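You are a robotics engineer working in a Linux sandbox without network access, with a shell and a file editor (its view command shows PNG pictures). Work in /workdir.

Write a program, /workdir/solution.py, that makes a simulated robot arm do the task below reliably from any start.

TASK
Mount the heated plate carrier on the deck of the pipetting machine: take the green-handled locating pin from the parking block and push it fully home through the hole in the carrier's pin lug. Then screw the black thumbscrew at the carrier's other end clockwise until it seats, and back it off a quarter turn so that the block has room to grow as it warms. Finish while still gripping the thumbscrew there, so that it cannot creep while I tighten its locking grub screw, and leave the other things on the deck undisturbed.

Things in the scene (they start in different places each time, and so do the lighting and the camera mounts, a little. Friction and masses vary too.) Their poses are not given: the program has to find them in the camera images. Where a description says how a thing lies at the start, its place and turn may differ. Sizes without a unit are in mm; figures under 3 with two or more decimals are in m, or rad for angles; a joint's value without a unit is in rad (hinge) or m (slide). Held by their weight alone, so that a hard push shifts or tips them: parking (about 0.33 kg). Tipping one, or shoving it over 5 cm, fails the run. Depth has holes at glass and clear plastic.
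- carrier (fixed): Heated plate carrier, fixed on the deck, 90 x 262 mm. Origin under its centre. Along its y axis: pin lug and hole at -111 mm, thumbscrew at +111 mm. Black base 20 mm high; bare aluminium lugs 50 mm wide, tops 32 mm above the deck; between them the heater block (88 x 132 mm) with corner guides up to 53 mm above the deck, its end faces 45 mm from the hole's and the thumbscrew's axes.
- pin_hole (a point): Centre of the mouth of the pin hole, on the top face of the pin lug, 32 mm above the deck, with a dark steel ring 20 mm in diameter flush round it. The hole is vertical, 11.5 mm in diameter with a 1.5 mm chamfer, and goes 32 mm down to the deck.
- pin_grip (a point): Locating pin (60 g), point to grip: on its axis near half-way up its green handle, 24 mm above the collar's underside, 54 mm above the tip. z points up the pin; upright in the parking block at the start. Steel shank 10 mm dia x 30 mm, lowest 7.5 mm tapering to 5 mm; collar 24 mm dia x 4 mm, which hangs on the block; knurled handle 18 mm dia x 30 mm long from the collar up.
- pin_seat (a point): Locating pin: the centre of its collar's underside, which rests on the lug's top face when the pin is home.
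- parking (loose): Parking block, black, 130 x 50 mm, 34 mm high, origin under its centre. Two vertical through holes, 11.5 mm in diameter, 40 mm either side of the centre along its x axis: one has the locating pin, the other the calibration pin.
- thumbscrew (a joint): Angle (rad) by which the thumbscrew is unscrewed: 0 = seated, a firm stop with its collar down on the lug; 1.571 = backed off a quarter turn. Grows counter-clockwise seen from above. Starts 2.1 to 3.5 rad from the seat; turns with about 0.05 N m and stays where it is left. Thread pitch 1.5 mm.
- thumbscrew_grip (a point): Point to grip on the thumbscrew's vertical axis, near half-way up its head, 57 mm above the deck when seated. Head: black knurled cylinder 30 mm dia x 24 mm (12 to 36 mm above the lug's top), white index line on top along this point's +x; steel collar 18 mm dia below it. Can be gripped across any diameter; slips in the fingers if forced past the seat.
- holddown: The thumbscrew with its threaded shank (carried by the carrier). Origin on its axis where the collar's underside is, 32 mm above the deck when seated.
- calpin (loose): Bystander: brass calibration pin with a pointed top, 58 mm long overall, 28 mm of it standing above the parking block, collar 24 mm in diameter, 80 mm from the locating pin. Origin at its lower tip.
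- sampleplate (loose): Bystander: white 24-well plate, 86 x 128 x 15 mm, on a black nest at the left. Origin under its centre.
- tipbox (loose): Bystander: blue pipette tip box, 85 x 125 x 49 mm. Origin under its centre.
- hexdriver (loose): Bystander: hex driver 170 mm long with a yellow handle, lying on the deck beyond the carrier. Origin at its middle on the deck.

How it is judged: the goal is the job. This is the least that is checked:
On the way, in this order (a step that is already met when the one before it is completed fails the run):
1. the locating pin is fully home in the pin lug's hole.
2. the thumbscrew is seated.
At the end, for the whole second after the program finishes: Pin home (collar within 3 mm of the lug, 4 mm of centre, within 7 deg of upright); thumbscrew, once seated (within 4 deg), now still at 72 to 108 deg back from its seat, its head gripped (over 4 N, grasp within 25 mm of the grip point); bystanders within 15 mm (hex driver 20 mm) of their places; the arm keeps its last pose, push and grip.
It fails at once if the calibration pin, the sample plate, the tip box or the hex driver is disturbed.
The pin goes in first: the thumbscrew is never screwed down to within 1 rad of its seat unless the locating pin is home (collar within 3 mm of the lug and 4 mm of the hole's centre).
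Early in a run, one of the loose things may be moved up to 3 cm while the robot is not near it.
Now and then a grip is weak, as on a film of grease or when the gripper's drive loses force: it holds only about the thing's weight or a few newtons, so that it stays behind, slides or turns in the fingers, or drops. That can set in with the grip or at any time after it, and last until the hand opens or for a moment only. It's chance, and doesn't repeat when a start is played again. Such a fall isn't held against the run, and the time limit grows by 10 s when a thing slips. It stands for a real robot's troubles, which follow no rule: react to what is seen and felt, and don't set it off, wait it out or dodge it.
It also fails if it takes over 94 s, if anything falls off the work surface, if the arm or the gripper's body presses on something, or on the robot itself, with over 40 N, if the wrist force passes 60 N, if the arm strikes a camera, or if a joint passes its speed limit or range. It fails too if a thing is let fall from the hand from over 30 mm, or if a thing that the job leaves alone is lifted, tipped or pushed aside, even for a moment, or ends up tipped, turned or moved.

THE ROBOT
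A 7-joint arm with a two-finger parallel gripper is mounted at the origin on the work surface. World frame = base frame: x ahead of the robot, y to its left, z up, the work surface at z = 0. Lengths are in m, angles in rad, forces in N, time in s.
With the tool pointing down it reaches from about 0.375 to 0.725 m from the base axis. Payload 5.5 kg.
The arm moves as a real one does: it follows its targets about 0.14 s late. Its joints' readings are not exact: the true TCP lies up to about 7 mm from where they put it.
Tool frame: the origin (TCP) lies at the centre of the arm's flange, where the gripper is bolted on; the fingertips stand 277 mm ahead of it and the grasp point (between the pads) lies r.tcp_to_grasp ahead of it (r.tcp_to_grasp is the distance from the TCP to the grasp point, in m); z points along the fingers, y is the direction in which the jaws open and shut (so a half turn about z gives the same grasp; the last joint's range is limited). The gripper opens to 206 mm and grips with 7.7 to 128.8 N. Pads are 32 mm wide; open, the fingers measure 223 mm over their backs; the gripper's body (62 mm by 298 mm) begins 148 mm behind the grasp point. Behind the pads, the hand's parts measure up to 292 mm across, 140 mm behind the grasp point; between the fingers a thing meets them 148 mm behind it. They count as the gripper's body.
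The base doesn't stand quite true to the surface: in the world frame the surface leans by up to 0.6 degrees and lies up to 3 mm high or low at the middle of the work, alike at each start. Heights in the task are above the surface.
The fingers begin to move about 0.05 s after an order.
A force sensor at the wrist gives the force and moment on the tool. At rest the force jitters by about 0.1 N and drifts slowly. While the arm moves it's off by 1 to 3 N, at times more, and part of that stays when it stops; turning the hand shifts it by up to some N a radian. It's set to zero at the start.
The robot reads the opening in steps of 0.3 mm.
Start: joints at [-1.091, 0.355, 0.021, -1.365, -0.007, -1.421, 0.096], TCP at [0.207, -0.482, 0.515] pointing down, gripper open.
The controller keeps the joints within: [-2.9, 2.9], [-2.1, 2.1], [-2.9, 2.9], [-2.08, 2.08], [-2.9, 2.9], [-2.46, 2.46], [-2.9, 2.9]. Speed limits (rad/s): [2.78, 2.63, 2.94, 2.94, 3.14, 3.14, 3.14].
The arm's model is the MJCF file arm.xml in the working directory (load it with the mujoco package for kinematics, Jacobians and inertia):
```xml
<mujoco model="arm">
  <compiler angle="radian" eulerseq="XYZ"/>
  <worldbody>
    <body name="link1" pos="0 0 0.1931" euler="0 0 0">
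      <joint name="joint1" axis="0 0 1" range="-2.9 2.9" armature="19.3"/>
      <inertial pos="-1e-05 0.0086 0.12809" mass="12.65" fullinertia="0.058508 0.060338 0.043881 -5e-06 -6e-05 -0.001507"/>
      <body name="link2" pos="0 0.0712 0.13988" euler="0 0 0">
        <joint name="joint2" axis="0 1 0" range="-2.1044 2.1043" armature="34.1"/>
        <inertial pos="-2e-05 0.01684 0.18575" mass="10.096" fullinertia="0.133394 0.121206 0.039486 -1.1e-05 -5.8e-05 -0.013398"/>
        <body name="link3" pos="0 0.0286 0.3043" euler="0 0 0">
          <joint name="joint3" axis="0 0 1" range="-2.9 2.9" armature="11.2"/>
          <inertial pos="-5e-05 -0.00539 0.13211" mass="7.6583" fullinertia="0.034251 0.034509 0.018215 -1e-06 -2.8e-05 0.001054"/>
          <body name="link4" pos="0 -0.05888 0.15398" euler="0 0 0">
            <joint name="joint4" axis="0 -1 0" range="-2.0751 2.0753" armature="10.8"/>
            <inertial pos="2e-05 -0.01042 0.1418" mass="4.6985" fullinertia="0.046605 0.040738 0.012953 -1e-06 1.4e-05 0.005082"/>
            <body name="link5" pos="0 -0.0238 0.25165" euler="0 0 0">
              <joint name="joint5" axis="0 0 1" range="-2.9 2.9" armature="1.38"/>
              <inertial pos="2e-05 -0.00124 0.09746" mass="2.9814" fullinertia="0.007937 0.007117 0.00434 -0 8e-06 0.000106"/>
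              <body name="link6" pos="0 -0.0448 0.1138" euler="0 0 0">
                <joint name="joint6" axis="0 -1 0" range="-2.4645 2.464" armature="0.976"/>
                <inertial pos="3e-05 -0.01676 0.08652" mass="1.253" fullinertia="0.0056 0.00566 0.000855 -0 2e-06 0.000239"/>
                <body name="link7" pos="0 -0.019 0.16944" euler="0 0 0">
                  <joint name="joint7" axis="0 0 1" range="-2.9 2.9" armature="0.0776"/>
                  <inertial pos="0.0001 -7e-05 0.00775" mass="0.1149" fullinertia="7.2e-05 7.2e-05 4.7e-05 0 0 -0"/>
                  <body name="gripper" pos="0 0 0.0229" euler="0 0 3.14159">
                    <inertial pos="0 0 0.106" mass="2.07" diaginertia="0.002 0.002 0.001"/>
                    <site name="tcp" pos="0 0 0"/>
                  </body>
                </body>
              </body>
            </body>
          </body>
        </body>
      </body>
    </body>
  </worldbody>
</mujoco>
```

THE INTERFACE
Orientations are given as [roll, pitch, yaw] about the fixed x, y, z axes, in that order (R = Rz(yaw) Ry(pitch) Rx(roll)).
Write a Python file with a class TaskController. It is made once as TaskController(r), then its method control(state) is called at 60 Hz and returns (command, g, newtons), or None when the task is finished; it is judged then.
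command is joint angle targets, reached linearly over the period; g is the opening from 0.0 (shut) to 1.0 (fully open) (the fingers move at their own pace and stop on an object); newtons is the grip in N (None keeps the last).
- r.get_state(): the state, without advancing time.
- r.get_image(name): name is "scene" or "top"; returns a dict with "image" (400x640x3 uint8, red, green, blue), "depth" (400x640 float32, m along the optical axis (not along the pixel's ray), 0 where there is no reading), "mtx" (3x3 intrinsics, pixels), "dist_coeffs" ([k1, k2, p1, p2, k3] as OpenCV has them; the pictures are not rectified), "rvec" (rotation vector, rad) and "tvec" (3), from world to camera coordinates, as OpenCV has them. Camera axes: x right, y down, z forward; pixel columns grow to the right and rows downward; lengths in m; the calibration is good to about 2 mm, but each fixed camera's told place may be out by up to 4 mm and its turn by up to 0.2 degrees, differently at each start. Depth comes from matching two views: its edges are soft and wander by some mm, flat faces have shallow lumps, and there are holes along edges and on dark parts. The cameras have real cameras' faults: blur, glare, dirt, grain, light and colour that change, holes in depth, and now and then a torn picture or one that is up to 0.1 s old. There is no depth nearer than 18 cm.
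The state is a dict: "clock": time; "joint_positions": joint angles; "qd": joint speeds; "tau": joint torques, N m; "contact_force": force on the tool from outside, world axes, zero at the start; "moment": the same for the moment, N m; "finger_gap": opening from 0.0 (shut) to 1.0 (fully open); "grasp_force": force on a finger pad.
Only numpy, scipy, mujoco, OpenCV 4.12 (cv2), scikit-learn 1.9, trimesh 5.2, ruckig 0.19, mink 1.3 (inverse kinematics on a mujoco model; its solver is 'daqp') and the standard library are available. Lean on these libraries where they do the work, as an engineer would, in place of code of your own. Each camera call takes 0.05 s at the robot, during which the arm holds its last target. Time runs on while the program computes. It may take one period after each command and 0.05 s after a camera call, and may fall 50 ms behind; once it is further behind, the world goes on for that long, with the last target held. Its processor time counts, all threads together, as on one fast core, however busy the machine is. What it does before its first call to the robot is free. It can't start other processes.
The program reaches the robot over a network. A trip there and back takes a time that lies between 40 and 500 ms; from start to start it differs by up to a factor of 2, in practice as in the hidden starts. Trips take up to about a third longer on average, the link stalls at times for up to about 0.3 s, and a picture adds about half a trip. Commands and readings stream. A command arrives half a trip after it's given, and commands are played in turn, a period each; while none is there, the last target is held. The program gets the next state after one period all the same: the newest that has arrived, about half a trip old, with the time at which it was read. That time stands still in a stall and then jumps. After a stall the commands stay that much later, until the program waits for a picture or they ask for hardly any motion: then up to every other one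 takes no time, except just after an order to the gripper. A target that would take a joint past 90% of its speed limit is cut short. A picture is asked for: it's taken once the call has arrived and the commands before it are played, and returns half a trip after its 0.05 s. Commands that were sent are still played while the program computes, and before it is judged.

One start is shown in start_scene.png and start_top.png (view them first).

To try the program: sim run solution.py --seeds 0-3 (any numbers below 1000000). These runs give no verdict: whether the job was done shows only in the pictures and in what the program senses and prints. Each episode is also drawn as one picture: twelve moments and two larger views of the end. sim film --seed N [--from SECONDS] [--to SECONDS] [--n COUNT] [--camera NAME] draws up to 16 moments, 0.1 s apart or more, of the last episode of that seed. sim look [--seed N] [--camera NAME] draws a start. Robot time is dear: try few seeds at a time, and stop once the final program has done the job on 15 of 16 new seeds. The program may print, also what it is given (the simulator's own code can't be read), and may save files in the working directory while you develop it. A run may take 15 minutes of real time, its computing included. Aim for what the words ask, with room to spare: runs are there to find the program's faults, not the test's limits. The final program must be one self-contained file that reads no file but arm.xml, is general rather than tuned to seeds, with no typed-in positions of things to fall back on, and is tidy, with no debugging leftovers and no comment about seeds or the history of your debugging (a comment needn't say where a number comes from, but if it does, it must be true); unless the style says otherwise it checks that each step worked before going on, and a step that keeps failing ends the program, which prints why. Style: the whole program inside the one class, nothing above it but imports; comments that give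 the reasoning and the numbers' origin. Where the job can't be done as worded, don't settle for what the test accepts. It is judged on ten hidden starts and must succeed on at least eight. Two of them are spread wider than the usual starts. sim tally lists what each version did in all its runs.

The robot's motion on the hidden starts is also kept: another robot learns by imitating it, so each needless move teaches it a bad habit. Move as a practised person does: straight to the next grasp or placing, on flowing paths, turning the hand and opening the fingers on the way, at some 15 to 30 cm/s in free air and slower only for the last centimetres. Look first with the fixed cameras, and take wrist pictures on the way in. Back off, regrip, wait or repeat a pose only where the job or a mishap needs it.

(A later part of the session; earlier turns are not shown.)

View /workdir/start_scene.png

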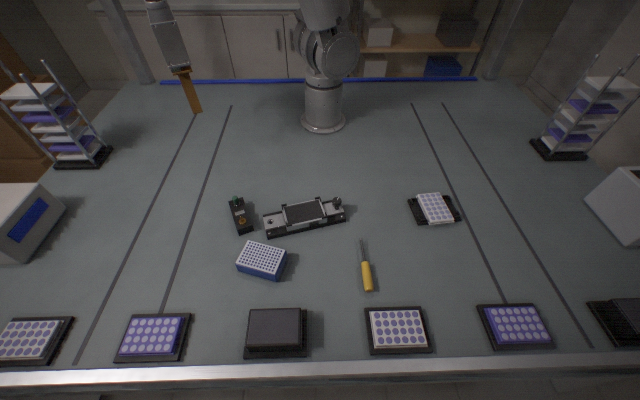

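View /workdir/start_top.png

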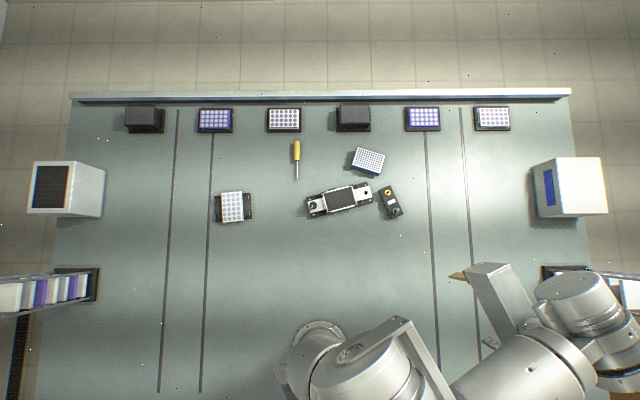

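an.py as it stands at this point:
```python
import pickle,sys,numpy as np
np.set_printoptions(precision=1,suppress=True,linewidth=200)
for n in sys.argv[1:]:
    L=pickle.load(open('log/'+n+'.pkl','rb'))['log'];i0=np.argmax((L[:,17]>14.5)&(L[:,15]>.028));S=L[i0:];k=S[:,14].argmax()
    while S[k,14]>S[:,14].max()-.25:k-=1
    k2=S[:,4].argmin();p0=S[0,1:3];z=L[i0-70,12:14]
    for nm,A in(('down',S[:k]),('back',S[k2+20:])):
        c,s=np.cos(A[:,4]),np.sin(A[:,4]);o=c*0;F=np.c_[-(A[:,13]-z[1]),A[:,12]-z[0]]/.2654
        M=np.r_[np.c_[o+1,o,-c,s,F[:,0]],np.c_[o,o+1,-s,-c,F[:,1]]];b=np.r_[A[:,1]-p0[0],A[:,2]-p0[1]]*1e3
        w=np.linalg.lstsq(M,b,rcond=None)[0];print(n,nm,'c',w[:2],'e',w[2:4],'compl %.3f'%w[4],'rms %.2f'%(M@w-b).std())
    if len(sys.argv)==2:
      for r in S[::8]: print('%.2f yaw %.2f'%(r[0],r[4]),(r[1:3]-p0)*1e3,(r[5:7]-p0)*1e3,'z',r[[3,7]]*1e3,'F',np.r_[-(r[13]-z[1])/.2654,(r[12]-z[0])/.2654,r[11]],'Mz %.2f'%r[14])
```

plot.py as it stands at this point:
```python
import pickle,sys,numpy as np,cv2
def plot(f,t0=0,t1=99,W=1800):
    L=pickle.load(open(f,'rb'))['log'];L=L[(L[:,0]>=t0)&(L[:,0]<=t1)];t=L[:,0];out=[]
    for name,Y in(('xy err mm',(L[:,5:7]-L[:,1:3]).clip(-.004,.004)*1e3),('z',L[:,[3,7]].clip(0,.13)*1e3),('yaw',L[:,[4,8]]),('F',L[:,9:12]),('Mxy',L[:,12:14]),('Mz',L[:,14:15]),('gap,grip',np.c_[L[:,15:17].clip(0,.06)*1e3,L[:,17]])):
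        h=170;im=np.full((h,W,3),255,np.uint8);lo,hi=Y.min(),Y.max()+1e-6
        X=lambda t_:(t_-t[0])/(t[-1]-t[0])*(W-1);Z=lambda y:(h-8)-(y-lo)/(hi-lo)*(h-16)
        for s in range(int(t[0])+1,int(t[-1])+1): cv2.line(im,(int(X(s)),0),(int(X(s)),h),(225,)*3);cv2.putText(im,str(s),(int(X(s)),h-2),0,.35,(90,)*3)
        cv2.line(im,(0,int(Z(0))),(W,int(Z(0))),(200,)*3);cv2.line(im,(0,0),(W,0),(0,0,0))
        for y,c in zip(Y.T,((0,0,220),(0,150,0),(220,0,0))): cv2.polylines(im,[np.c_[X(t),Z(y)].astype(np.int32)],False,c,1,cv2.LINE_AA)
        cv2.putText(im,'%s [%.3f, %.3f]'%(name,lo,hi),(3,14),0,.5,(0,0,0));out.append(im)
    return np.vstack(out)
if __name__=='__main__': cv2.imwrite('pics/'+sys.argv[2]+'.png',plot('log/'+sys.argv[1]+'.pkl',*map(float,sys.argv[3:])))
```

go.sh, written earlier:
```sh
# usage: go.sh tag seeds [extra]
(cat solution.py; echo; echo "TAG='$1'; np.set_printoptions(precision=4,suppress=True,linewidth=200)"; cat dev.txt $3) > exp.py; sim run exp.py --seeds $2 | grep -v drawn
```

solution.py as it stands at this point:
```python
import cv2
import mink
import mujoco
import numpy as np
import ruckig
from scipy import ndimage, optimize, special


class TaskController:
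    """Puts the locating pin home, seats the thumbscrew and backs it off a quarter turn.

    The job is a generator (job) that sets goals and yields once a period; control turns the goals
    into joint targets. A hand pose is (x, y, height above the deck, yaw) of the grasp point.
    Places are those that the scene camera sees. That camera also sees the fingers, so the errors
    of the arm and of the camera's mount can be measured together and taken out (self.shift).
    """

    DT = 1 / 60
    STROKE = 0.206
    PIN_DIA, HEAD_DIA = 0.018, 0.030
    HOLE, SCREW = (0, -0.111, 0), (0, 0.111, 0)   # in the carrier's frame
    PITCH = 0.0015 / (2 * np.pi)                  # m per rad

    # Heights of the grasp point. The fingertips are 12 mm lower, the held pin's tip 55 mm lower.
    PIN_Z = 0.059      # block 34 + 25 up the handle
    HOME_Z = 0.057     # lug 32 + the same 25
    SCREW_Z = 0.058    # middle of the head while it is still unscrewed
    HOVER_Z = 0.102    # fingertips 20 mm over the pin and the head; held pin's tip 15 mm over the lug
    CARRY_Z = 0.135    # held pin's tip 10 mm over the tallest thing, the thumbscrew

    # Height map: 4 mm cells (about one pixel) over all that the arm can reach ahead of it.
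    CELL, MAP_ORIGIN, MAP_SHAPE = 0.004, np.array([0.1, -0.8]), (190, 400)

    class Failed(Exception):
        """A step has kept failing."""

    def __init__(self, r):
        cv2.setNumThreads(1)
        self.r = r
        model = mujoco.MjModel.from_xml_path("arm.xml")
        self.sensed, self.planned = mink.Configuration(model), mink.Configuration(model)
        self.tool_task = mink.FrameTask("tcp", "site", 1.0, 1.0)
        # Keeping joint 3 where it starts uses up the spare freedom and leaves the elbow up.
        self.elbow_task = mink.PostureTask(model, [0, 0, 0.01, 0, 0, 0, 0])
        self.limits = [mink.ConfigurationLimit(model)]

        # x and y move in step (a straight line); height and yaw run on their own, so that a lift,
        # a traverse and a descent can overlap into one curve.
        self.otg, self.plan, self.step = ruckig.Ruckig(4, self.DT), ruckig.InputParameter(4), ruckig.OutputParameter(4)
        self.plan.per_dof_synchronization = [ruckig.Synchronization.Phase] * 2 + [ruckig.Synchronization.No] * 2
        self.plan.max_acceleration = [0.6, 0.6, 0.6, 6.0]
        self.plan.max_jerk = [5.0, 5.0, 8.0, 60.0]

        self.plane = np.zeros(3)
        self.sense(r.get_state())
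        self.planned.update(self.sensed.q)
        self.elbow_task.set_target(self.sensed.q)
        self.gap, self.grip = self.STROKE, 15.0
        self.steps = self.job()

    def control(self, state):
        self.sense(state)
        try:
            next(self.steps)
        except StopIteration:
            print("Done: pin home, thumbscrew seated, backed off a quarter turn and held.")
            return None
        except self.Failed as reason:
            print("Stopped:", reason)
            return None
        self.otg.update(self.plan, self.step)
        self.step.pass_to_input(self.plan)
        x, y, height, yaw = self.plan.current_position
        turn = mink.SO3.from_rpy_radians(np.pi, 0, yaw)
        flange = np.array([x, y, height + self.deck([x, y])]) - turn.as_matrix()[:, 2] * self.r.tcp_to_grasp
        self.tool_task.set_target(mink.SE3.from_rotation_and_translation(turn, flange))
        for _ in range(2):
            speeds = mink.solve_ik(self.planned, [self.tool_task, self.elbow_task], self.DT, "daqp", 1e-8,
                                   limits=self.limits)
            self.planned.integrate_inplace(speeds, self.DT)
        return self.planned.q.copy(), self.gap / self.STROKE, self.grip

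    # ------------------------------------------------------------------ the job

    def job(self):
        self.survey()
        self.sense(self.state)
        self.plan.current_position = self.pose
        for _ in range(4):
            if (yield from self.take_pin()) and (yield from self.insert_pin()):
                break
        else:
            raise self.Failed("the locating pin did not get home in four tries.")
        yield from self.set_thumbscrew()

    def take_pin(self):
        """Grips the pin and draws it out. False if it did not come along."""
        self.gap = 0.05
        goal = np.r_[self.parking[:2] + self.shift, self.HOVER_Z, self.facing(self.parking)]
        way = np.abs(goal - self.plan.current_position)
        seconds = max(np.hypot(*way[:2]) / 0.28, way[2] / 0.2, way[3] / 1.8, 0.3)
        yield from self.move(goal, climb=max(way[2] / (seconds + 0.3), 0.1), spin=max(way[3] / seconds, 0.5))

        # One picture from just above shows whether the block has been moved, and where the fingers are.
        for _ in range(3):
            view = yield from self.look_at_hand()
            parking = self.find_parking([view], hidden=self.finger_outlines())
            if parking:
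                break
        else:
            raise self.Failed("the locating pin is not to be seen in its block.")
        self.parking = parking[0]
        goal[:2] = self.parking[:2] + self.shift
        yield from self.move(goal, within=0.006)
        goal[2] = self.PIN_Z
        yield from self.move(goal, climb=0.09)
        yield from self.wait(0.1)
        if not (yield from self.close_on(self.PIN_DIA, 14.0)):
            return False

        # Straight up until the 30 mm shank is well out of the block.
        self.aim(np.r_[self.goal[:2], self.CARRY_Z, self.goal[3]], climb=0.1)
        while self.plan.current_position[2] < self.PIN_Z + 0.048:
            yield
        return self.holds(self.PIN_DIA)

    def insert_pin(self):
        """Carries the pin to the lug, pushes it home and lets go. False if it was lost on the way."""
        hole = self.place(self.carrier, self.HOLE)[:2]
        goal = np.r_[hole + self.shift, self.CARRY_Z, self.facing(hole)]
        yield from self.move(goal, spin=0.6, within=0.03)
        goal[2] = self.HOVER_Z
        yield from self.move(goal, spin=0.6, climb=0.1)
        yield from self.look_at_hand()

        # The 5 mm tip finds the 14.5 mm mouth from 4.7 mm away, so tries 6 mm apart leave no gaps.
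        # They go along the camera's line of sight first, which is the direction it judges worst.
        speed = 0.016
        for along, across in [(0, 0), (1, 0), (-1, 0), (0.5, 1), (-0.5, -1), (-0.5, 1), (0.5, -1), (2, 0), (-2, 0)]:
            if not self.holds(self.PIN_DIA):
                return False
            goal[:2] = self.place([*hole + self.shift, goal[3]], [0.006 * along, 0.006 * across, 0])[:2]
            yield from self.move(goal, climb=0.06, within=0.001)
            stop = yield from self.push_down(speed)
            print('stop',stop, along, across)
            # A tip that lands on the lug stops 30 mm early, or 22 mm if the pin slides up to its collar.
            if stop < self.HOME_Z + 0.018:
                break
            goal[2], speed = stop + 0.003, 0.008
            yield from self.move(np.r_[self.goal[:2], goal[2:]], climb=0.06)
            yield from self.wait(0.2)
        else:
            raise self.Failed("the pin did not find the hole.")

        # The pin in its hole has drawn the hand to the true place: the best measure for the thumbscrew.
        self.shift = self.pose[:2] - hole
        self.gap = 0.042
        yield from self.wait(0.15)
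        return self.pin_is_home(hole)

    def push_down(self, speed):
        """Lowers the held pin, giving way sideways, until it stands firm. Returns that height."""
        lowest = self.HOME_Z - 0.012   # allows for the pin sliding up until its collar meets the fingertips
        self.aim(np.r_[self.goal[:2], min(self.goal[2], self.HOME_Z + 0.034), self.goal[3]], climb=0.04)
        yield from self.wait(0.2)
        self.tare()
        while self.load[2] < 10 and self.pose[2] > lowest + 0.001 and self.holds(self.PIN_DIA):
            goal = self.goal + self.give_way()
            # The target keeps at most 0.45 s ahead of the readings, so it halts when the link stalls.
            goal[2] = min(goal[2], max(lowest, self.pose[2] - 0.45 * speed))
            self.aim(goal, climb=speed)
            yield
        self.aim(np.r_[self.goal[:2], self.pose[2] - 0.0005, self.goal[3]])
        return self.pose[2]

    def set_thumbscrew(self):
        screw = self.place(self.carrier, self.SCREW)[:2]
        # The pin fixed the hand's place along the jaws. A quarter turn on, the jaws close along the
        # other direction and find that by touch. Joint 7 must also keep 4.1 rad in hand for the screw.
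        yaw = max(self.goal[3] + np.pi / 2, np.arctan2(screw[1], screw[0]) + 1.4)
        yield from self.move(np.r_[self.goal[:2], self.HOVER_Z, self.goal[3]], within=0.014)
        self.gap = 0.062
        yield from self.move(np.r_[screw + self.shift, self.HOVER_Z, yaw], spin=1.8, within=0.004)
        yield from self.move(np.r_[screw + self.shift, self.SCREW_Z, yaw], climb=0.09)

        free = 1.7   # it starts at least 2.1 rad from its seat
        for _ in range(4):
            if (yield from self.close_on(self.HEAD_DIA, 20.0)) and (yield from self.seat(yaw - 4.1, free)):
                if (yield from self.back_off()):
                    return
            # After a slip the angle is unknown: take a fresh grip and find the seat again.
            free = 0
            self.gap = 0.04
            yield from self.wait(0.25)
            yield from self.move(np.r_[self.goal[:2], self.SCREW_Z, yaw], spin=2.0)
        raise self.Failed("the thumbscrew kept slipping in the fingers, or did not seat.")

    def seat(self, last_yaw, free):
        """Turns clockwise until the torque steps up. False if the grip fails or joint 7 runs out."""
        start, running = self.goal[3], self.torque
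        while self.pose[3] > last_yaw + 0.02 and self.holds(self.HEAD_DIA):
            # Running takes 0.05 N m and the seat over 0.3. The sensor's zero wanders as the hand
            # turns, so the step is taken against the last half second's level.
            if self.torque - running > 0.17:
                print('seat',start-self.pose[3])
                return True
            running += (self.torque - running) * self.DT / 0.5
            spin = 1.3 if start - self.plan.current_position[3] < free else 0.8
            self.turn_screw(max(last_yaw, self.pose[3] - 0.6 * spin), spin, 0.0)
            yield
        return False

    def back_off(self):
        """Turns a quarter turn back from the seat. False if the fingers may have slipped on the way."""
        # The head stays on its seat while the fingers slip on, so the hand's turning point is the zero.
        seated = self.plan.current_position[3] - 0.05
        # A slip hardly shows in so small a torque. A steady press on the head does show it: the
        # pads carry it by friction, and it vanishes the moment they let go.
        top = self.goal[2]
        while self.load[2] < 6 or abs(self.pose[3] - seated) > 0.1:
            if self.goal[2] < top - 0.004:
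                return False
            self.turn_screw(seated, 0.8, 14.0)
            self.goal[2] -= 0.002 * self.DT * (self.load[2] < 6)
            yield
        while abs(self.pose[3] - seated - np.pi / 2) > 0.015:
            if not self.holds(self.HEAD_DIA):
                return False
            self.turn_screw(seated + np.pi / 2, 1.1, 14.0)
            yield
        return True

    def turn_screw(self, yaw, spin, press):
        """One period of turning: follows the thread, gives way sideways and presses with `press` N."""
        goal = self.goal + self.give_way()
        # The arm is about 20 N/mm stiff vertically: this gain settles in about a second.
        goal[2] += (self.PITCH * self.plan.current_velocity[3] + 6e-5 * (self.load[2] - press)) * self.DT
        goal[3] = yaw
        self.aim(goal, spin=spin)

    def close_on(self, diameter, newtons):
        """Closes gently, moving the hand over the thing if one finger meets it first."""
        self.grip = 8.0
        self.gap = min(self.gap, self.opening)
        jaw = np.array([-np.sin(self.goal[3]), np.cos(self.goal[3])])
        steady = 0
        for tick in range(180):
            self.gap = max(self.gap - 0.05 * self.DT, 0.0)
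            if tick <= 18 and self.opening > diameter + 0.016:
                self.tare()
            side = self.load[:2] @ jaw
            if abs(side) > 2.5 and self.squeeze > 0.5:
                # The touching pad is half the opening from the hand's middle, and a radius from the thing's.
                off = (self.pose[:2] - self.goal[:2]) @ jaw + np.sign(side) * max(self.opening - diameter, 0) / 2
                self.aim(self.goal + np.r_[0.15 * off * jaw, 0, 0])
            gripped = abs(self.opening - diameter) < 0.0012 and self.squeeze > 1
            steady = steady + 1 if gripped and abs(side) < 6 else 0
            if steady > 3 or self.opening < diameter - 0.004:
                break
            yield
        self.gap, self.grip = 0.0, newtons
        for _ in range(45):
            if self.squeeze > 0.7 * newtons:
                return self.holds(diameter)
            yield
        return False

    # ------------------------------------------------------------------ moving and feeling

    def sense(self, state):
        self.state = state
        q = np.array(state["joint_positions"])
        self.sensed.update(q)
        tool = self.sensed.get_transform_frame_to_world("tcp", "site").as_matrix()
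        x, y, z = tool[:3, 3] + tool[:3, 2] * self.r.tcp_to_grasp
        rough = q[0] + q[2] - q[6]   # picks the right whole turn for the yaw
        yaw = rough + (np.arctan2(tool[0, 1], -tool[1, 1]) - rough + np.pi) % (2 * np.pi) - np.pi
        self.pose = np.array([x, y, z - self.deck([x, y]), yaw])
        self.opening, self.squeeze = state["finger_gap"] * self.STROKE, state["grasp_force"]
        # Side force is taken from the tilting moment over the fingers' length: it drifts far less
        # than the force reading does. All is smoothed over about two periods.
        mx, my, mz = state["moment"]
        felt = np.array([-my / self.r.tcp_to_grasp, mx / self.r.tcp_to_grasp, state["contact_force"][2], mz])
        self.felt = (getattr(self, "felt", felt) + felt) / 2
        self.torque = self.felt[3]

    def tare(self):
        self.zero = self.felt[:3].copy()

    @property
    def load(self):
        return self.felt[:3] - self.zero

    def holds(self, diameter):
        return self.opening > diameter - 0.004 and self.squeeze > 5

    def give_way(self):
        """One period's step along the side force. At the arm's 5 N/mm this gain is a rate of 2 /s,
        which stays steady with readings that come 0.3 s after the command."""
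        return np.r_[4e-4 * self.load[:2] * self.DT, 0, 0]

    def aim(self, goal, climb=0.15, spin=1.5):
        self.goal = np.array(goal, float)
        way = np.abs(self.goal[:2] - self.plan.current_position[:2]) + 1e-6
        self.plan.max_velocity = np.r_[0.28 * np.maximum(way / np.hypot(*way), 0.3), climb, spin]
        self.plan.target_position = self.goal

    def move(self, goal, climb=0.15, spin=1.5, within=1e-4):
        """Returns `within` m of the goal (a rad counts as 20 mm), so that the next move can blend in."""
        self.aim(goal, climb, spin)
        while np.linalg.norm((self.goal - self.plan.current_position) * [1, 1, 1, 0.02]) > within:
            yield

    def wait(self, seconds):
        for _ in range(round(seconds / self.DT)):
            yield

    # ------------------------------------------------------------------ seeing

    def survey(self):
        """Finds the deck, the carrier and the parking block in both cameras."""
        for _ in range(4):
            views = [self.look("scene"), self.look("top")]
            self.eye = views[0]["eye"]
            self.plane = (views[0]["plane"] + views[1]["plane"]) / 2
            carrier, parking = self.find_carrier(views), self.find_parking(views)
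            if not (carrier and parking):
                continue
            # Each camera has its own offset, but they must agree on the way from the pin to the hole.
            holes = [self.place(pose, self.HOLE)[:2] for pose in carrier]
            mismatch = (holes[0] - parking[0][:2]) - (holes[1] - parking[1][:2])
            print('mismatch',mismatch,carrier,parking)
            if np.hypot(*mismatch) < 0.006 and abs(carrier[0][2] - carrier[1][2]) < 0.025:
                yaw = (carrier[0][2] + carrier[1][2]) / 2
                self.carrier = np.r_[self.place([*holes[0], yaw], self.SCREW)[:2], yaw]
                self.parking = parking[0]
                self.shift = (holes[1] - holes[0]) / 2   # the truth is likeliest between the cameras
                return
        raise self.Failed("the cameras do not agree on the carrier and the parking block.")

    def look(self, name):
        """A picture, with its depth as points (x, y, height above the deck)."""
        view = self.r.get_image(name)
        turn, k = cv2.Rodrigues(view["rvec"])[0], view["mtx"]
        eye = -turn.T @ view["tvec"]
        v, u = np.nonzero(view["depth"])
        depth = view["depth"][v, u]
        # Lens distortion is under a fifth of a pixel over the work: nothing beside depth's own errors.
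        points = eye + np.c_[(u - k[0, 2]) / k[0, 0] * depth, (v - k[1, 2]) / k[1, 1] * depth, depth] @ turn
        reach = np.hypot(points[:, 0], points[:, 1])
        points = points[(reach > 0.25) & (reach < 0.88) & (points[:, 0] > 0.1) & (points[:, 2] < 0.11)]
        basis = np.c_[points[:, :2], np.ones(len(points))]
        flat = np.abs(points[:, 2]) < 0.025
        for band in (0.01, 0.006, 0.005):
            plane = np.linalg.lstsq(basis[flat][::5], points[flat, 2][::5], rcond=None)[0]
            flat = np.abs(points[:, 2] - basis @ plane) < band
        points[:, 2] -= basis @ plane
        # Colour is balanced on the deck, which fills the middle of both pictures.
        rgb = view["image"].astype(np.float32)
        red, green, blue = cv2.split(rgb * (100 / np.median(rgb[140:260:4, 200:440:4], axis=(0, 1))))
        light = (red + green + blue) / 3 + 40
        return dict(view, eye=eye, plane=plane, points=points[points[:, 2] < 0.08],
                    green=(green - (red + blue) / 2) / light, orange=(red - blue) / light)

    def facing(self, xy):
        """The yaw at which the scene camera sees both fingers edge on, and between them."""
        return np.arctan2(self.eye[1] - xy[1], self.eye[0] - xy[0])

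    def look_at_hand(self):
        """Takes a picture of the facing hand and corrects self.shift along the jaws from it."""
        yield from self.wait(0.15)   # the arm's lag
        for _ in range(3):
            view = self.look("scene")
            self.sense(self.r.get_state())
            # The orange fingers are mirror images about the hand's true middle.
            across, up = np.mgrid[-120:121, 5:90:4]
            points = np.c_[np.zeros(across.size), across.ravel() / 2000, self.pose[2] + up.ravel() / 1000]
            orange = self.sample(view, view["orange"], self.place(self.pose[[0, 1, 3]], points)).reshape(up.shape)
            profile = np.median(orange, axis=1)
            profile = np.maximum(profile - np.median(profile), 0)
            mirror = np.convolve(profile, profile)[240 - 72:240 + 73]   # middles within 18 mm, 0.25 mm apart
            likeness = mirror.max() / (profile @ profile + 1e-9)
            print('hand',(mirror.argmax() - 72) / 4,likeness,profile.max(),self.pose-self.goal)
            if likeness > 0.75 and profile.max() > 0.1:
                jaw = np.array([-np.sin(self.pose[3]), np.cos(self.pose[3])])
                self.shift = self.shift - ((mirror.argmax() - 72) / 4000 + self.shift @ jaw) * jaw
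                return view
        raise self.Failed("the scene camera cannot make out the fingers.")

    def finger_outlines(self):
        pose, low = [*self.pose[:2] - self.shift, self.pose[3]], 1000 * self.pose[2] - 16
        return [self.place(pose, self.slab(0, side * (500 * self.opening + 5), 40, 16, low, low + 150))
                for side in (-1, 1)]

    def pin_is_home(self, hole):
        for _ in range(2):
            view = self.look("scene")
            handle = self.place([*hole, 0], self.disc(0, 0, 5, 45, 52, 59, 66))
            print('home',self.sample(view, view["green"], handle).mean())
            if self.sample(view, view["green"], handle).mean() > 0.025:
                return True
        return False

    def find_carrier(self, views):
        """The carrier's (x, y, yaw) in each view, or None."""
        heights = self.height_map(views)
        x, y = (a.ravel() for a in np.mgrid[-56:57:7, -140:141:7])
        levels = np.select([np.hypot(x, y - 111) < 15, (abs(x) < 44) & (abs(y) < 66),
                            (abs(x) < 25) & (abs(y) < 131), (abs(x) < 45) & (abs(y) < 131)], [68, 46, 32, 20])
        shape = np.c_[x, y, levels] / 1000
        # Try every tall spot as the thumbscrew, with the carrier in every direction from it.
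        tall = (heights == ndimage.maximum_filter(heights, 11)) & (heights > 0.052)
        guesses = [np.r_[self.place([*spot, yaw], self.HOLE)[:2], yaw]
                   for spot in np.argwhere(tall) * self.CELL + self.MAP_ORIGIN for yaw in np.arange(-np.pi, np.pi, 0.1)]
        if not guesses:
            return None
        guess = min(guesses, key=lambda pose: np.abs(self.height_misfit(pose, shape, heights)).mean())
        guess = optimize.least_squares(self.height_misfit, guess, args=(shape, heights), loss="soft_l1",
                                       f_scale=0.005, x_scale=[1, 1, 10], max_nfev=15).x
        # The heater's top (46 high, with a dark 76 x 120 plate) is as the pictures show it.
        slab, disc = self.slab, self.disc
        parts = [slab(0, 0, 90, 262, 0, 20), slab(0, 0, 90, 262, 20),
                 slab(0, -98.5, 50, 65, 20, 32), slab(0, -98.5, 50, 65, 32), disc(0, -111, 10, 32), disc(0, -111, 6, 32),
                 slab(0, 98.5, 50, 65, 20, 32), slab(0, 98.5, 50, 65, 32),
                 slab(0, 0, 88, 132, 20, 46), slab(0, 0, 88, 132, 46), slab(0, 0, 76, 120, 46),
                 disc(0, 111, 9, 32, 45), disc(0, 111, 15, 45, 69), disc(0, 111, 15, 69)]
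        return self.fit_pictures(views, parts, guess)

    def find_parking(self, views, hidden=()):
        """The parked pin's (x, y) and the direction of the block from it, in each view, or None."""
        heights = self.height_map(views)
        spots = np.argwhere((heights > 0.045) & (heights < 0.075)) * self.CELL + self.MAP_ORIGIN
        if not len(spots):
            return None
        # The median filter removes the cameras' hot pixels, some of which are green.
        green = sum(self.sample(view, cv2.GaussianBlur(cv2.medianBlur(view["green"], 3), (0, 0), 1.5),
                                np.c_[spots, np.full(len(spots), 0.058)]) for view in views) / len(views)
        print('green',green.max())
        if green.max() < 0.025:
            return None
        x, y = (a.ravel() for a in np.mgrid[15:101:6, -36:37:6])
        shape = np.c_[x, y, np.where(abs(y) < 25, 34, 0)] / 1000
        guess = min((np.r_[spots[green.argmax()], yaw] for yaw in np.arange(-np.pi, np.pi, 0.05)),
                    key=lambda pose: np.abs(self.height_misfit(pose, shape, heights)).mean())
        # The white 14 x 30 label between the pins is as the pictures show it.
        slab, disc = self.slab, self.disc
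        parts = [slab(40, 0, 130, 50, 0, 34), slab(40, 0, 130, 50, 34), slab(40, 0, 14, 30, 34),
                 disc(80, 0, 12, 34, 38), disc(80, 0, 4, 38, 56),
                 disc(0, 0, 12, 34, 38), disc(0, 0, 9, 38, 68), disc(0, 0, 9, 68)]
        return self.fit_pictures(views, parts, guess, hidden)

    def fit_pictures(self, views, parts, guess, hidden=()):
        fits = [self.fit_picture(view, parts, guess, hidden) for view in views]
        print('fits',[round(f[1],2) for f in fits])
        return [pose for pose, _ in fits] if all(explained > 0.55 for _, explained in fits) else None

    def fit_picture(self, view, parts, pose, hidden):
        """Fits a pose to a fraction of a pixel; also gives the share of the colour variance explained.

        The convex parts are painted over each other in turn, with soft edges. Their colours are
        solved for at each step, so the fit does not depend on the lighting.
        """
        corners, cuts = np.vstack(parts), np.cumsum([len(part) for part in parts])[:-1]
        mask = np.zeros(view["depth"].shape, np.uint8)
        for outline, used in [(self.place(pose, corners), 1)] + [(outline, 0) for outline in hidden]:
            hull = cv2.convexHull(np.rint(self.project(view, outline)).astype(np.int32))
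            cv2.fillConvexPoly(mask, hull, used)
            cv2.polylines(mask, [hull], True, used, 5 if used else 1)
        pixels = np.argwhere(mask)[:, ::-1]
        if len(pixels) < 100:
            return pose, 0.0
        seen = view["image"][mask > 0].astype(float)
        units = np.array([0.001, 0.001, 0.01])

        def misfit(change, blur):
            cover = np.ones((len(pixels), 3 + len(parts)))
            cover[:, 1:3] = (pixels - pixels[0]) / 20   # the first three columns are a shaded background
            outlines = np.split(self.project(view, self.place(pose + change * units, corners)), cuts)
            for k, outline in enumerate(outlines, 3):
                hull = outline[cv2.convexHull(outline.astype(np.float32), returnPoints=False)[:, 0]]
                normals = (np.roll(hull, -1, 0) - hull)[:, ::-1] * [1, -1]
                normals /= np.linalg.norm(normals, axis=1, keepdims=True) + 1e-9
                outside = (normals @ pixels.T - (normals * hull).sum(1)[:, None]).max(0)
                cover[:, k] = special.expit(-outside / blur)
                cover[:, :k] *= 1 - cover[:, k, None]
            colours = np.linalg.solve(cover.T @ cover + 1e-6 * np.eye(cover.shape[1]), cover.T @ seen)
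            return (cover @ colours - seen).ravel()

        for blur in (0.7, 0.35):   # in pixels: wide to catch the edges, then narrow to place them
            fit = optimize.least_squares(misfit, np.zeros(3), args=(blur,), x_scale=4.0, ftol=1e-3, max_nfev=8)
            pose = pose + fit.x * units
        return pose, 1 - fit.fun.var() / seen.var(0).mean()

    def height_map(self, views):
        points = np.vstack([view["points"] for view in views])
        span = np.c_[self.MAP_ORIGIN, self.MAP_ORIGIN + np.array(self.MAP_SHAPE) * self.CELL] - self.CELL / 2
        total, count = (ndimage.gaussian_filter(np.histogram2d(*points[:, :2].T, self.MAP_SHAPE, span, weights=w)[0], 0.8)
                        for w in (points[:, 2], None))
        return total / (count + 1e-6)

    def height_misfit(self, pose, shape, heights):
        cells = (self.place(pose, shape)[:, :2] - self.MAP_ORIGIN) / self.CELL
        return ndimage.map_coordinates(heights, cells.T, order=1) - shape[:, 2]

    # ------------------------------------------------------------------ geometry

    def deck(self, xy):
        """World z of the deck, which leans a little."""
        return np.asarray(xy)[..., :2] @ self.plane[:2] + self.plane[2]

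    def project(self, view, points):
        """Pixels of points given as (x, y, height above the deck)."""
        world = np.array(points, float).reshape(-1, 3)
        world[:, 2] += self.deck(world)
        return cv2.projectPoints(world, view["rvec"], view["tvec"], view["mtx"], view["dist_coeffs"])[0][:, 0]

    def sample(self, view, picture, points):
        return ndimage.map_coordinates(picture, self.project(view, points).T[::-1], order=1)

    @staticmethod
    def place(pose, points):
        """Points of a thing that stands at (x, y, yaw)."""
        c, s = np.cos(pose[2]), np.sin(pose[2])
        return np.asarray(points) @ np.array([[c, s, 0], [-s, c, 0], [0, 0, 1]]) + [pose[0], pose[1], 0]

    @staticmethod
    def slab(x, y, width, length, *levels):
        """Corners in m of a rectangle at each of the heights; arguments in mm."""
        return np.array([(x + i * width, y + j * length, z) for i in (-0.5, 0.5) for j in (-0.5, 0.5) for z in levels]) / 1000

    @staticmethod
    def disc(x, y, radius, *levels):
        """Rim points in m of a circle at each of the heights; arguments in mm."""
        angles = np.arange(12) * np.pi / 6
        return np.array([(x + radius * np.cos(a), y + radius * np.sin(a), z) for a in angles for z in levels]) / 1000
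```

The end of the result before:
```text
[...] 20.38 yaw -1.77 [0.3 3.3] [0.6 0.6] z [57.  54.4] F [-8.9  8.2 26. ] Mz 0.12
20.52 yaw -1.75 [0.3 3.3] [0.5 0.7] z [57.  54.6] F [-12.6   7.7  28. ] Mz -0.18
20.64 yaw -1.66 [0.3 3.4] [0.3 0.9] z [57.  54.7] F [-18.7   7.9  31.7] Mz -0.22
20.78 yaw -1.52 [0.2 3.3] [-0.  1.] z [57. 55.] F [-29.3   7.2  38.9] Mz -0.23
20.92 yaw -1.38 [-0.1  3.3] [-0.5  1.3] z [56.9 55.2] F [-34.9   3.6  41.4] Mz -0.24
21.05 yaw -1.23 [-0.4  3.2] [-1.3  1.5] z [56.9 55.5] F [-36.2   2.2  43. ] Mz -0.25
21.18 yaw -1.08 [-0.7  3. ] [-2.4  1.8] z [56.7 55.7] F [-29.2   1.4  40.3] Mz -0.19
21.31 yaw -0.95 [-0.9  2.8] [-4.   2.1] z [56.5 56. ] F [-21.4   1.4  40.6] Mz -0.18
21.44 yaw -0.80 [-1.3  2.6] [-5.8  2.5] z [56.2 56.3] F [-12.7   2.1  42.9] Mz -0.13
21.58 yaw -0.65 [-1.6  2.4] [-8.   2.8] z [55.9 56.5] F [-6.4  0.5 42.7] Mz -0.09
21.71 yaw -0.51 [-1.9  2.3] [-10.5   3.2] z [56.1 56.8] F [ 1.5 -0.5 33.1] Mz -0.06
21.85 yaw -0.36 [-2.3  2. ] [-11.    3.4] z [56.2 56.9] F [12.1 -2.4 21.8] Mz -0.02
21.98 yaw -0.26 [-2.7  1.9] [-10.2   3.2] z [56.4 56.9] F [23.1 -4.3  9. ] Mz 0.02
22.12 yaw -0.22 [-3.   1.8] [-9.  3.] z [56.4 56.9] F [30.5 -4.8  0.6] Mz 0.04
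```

```bash
cd /workdir; python - <<'E'
s=open('solution.py').read()
a=s.index("    def seat(self");b=s.index("    def close_on(")
s=s[:a]+'''    def seat(self, last_yaw, free):
        """Turns clockwise until the torque steps up. False if the grip fails or joint 7 runs out."""
        self.gripped_at, self.track, self.eased = self.pose.copy(), [], np.zeros(3)
        start, running = self.goal[3], self.torque + 0.07
        while self.pose[3] > last_yaw + 0.02 and self.holds(self.HEAD_DIA):
            # Running takes 0.05 N m and the seat over 0.3. The sensor's zero wanders as the hand
            # turns, so the step is taken against the last half second's level.
            if self.torque - running > 0.17:
                print('seat',start-self.pose[3])
                return True
            running += (self.torque - running) * self.DT / 0.5
            spin = 1.3 if start - self.plan.current_position[3] < free else 0.8
            self.turn_screw(max(last_yaw, self.pose[3] - 0.6 * spin), spin)
            yield
        return False

    def back_off(self):
        """Turns a quarter turn back from the seat. False if the fingers may have slipped on the way."""
        # The head stays on its seat while the fingers slip on, so the hand's turning point is the zero.
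        seated = self.pose[3]
        while self.pose[3] < seated + np.pi / 2 - 0.015:
            if not self.holds(self.HEAD_DIA):
                return False
            seated = min(seated, self.pose[3])
            self.turn_screw(seated + np.pi / 2, 1.1)
            yield
        return True

    def turn_screw(self, yaw, spin):
        """One period of turning about the thumbscrew's own axis, following its thread."""
        # A head that sits off the middle of the pads takes the hand round a small circle. Fit that
        # circle's centre and radius to the readings (plus the arm's flex, measured at 45 N/mm).
        self.track.append(np.r_[self.pose[:2] + self.load[:2] / 45e3, self.pose[3]])
        x, y, turn = np.array(self.track[-90:]).T
        spoke = np.c_[np.cos(turn), np.sin(turn)]
        spread = spoke - spoke.mean(0)
        self.radius = (spread * np.c_[x, y]).sum() / ((spread ** 2).sum() + 0.03)
        centre = np.array([x.mean(), y.mean()]) - self.radius * spoke.mean(0)
        now = self.plan.current_position[3]
        goal = np.r_[centre + self.radius * np.array([np.cos(now), np.sin(now)]),
                     self.gripped_at[2] + self.PITCH * (now - self.gripped_at[3]), yaw]
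        self.eased += (self.load * 4e-5 - self.eased) * 0.2
        goal[:3] += self.eased
        self.aim(goal, spin=spin)

'''+s[b:]
s=s.replace("self.HEAD_DIA, 20.0","self.HEAD_DIA, 18.0").replace("        self.shift = self.pose[:2] - hole\n","        print('drawn',(self.pose[:2]-hole-self.shift)*1e3)\n        self.shift = self.pose[:2] - hole\n")
open('solution.py','w').write(s)
E
sh go.sh c 2-5 | tee out.txt; python an.py $(grep LOG out.txt | awk '{print $2}'); i=0; for n in $(grep LOG out.txt | awk '{print $2}'); do python plot.py $n p$i 7; i=$((i+1)); done
```

View /workdir/pics/p0.png

View /workdir/pics/p2.png

```text
seed 2: ran (21.32 s, 0.31 s of it while the program computed)
  peaks (forces smoothed over 0.04 s; joint_speed as a share of its limit): {'wrist_N': 37.77, 'joint_speed': 0.44}
  printed:
    fits [np.float64(0.79), np.float64(0.7)]
    green 0.111939214
    fits [np.float64(0.81), np.float64(0.78)]
    mismatch [ 0.0001 -0.0004] [array([ 0.5718, -0.0209, -0.3656]), array([ 0.5746, -0.0226, -0.3676])] [array([ 0.5886, -0.2284,  2.9152]), array([ 0.5913, -0.2304,  2.9316])]
    hand 4.75 0.9982815 0.4802217 [-0.0013 -0.0004 -0.     -0.0011]
    green 0.12200802
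    fits [np.float64(0.82)]
    hand 3.0 0.9983057 0.45231023 [-0.0008 -0.0012 -0.0003 -0.0015]
    stop 0.055690144432092414 0 0
    home 0.09309975
    seat 3.319924229720055
    Done: pin home, thumbscrew seated, backed off a quarter turn and held.
    LOG c_004933
seed 3: ran (21.34 s, 0.28 s of it while the program computed)
  peaks (forces smoothed over 0.04 s; joint_speed as a share of its limit): {'wrist_N': 40.8, 'joint_speed': 0.45}
  printed:
    fits [np.float64(0.73), np.float64(0.76)]
    green 0.11205891
    fits [np.float64(0.81), np.float64(0.87)]
    mismatch [-0.0002 -0.0004] [array([0.5566, 0.0834, 0.0724]), array([0.5519, 0.0823, 0.0718])] [array([ 0.4475, -0.2493,  3.0546]), array([ 0.4425, -0.2507,  3.0653])]
    hand 3.0 0.9982992 0.49775144 [-0.0009 -0.0002  0.0003 -0.0009]
    green 0.14663517
    fits [np.float64(0.82)]
    hand -1.0 0.9984459 0.5215443 [-0.0019 -0.0014 -0.001  -0.0019]
    stop 0.0566821260334348 0 0
    home 0.12863307
    seat 3.433943736015898
    Done: pin home, thumbscrew seated, backed off a quarter turn and held.
    LOG c_017801
seed 4: ran (21.36 s, 0.23 s of it while the program computed)
  peaks (forces smoothed over 0.04 s; joint_speed as a share of its limit): {'wrist_N': 35.45, 'joint_speed': 0.45}
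  printed:
    fits [np.float64(0.76), np.float64(0.84)]
    green 0.076510794
    fits [np.float64(0.88), np.float64(0.86)]
    mismatch [-0.0001  0.0022] [array([ 0.6477, -0.0326, -0.3746]), array([ 0.6456, -0.0338, -0.3788])] [array([ 0.4733, -0.3897, -0.2069]), array([ 0.4708, -0.3885, -0.2126])]
    hand 6.0 0.99609125 0.2620127 [-0.0002 -0.0004  0.0011 -0.0001]
    green 0.062062215
    fits [np.float64(0.89)]
    hand 2.75 0.9675421 0.20000239 [-0.0025 -0.0015 -0.0013 -0.0023]
    stop 0.056090948749157134 0 0
    home 0.03193393
    seat 2.945441076828055
    Done: pin home, thumbscrew seated, backed off a quarter turn and held.
    LOG c_047456
seed 5: ran (21.95 s, 0.23 s of it while the program computed)
  peaks (forces smoothed over 0.04 s; joint_speed as a share of its limit): {'wrist_N': 28.4, 'joint_speed': 0.45}
  printed:
    fits [np.float64(0.77), np.float64(0.74)]
    green 0.13930169
    fits [np.float64(0.8), np.float64(0.86)]
    mismatch [0.0004 0.0016] [array([ 0.6437,  0.0123, -0.1878]), array([ 0.643 ,  0.0133, -0.1944])] [array([ 0.4172, -0.2996,  2.7286]), array([ 0.4161, -0.2969,  2.7219])]
    hand 2.75 0.9922354 0.41497648 [-0.0005 -0.0002  0.0004 -0.0009]
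    green 0.12906374
    fits [np.float64(0.81)]
    hand -1.5 0.9963014 0.37788987 [-0.0022 -0.0004 -0.0004 -0.0023]
    stop 0.056918233789977395 0 0
    home 0.13251282
    seat 2.7928015518812765
    Done: pin home, thumbscrew seated, backed off a quarter turn and held.
    LOG c_022980
4 run
c_004933 down c [-0.1  2.3] e [ 2.2 -0.2] compl -0.025 rms 0.05
c_004933 back c [-0.1  2.2] e [2.7 0. ] compl -0.025 rms 0.02
c_017801 down c [-0.3  2. ] e [ 1.9 -0.1] compl -0.016 rms 0.04
c_017801 back c [-0.2  2.2] e [ 0.7 -0. ] compl -0.020 rms 0.02
c_047456 down c [-0.2  2.4] e [ 2.4 -0.2] compl -0.021 rms 0.02
c_047456 back c [-0.3  2.3] e [3.3 0.1] compl -0.026 rms 0.02
c_022980 down c [0.2 0. ] e [ 0.1 -0.2] compl -0.022 rms 0.03
c_022980 back c [ 0.2 -0.1] e [ 0.2 -0. ] compl -0.002 rms 0.01
```

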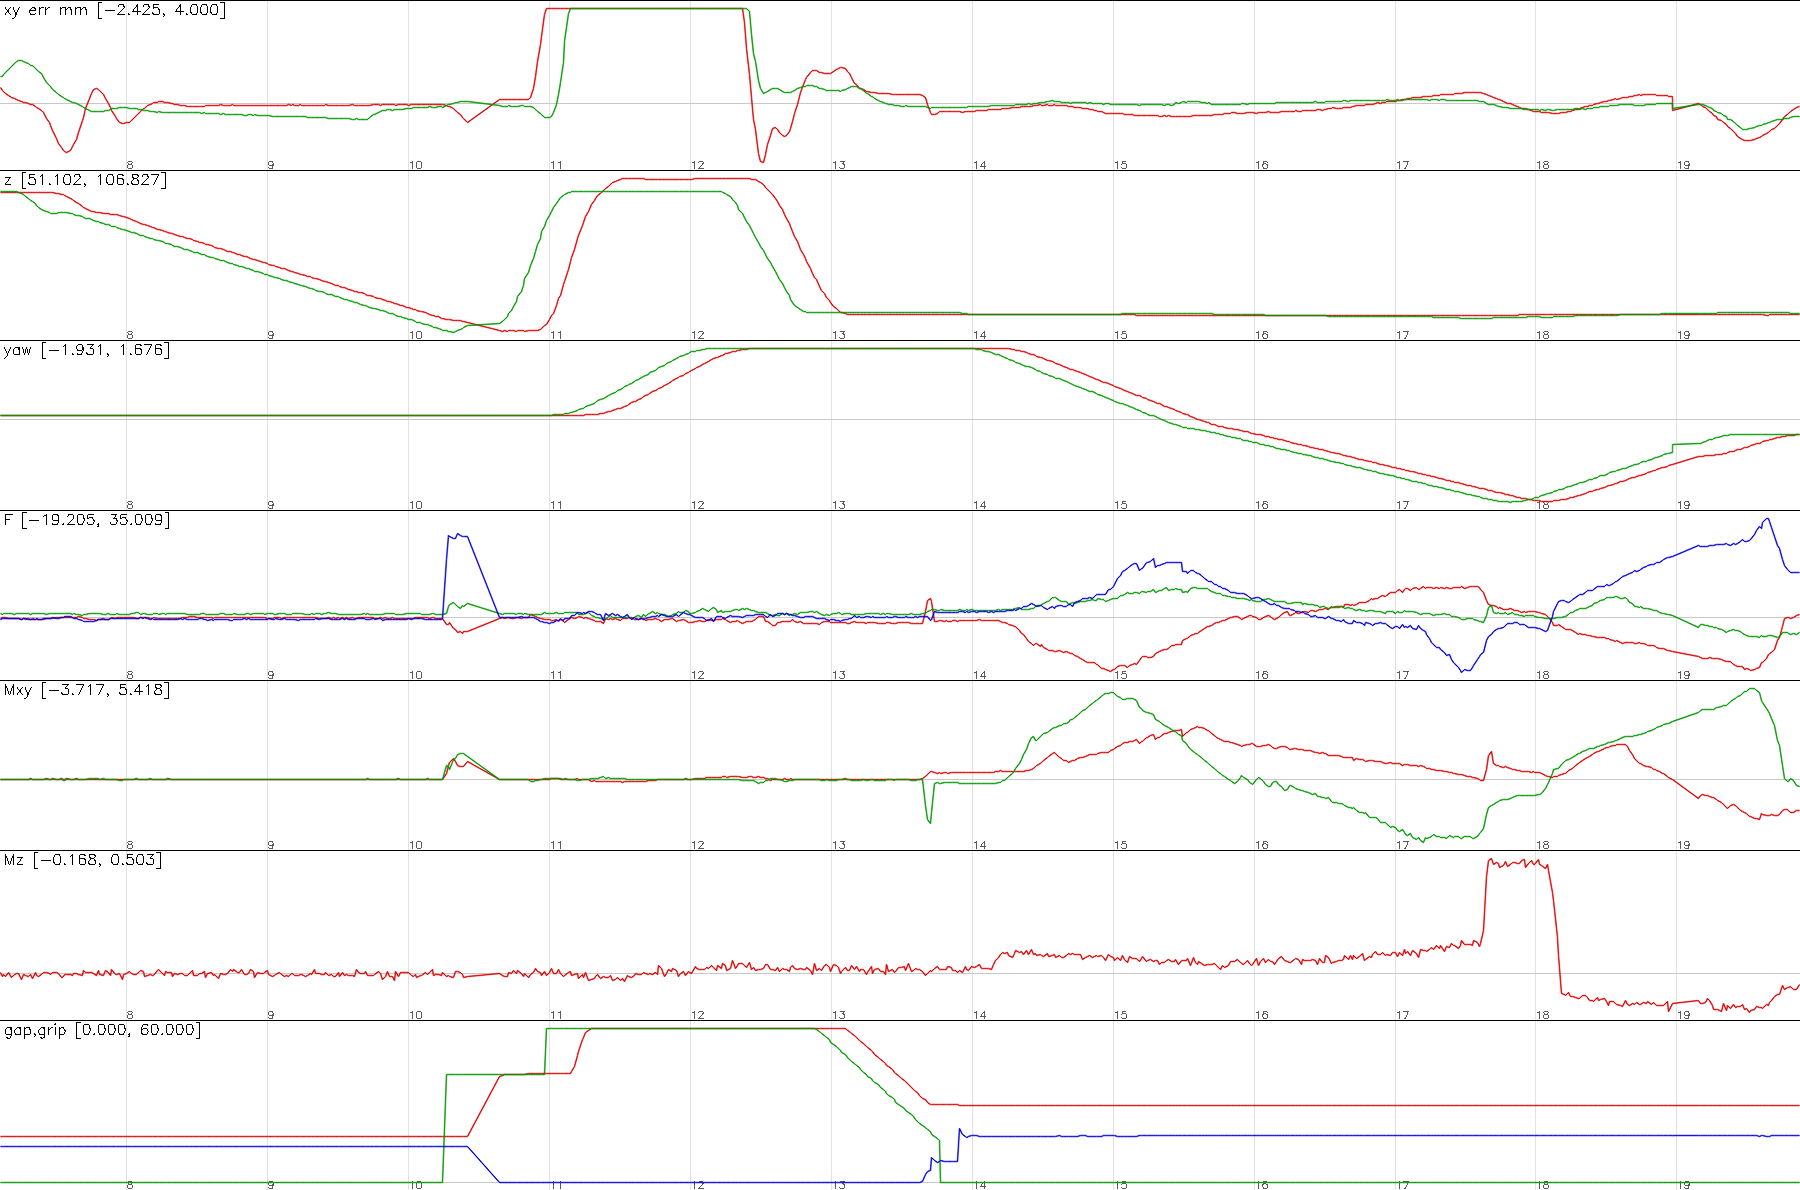

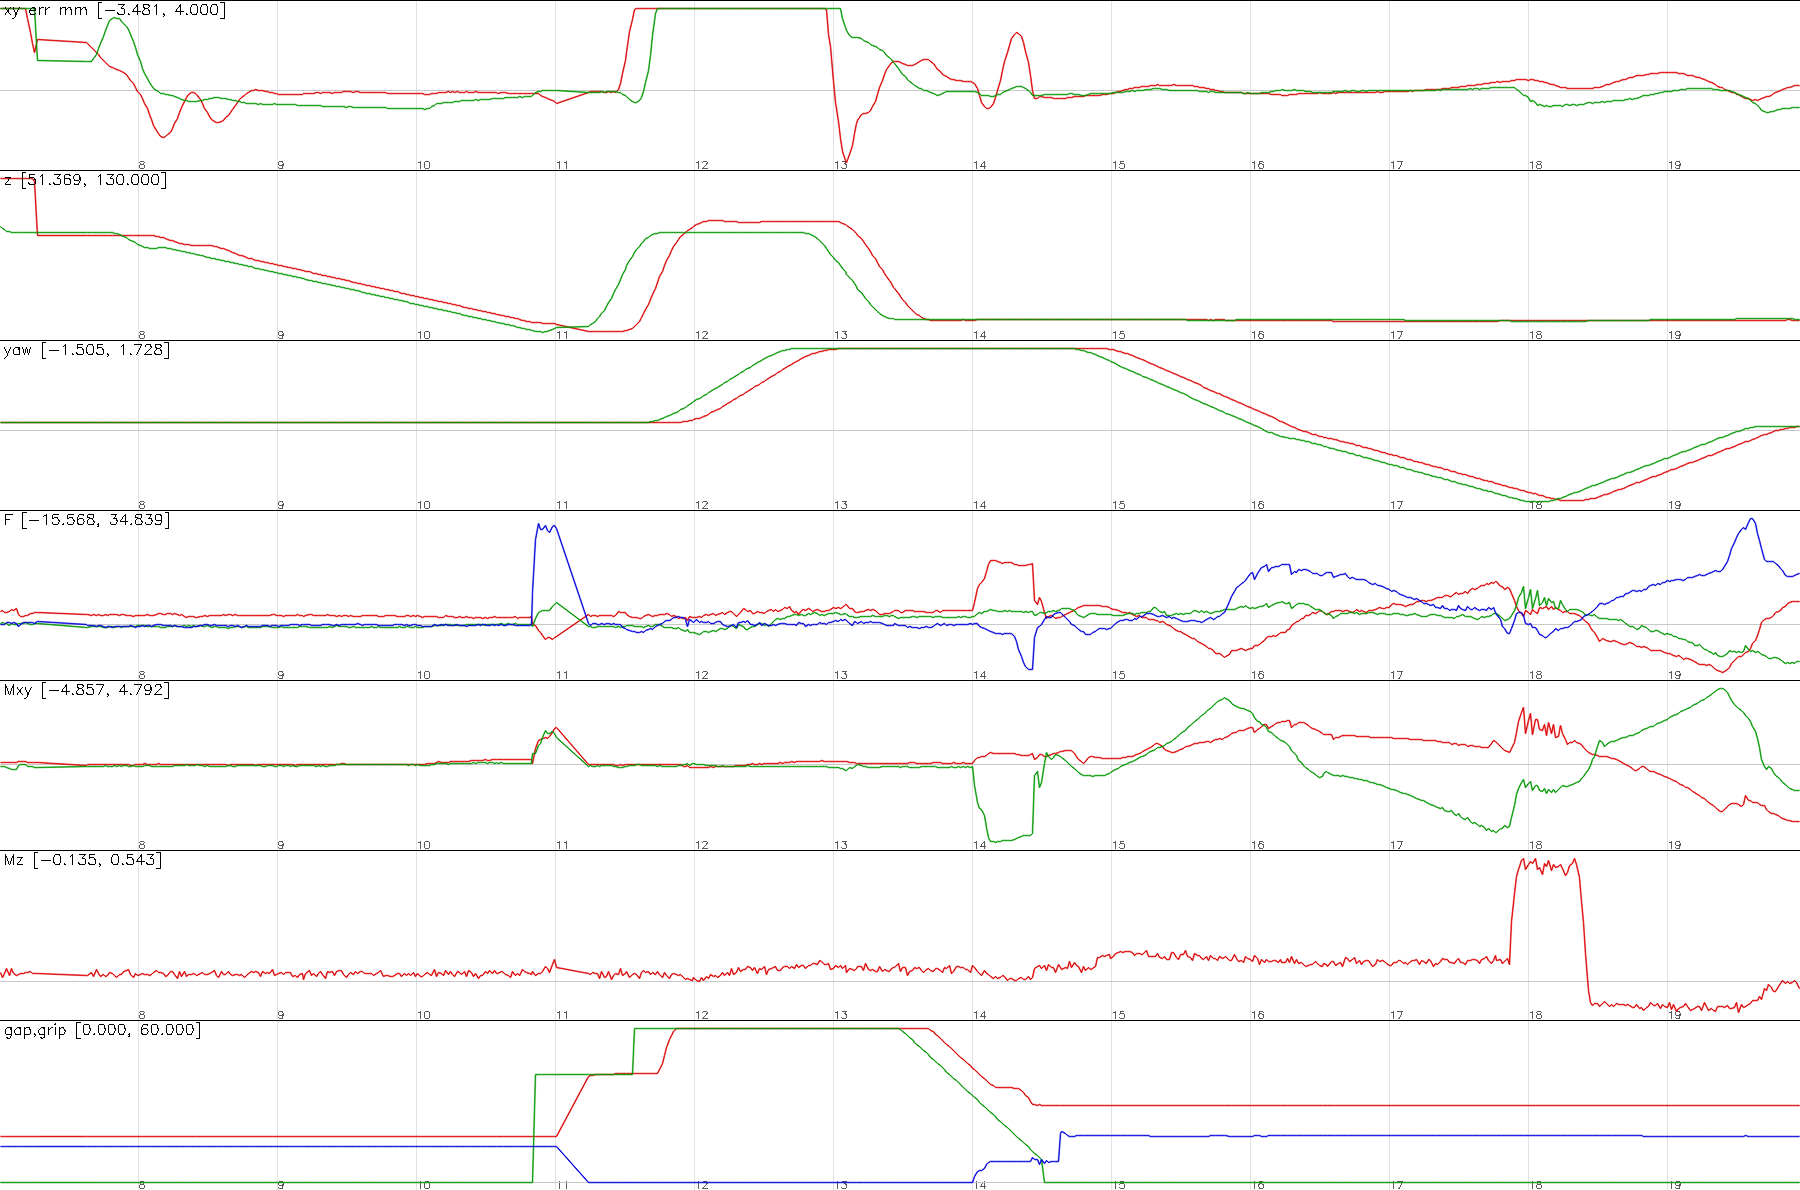

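```bash
cd /workdir; cat > off.py <<'E'
import os;os.environ['OPENBLAS_NUM_THREADS']='1'
import pickle,sys,numpy as np,io,contextlib
from solution import TaskController as T
np.set_printoptions(precision=1,suppress=True,linewidth=200,sign=' ')
class R:
    tcp_to_grasp=.2654
    def __init__(s,D): s.i=iter(D['ims']);s.st=D['ims'][0][2]
    def get_image(s,n): n,im,s.st,g=next(s.i);return im
    def get_state(s): return s.st
if __name__=='__main__':
  for n in sys.argv[1:]:
    D=pickle.load(open('log/'+n+'.pkl','rb'));c=T(R(D))
    with contextlib.redirect_stdout(io.StringIO()): c.survey()
    L=D['log'];i0=np.argmax((L[:,17]>12.5)&(L[:,15]>.028));S=L[i0:];k=S[:,14].argmax()-30;A=S[:k]
    cs,s=np.cos(A[:,4]),np.sin(A[:,4]);o=cs*0
    w=np.linalg.lstsq(np.r_[np.c_[o+1,o,-cs,-A[:,13]],np.c_[o,o+1,-s,A[:,12]]],np.r_[A[:,1],A[:,2]],rcond=None)[0]
    sc=c.place(c.carrier,c.SCREW)[:2];E=(w[:2]-sc-c.shift)*1e3;r=sc/np.hypot(*sc)
    print(n,'screw',sc*1e3,'reading - cameras: radial,tangential',np.array([E@r,E@[-r[1],r[0]]]),'half diff',c.shift*1e3,'e',(w[2]*1e3).round(1))
E
python off.py b_026389 b_064775 c_004933 c_017801 c_047456 c_022980
```

```text
b_026389 screw [ 575.1  205.7] reading - cameras: radial,tangential [ 5.2  1.2] half diff [ 2.9  1. ] e 0.5
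b_064775 screw [ 588.5  218.4] reading - cameras: radial,tangential [ 5.  -1.9] half diff [-2.4  3. ] e 1.6
c_004933 screw [ 611.7   82.6] reading - cameras: radial,tangential [ 1.7  0.4] half diff [ 1.3 -0.8] e 2.2
c_017801 screw [ 548.7  194.1] reading - cameras: radial,tangential [ 3.1  4. ] half diff [-2.4 -0.5] e 1.9
c_047456 screw [ 688.7   70.5] reading - cameras: radial,tangential [ 8.4  1.1] half diff [-1.2 -0.5] e 2.3
c_022980 screw [ 665.2  121.2] reading - cameras: radial,tangential [ 6.   1.6] half diff [-0.7  0.6] e 0.0
```

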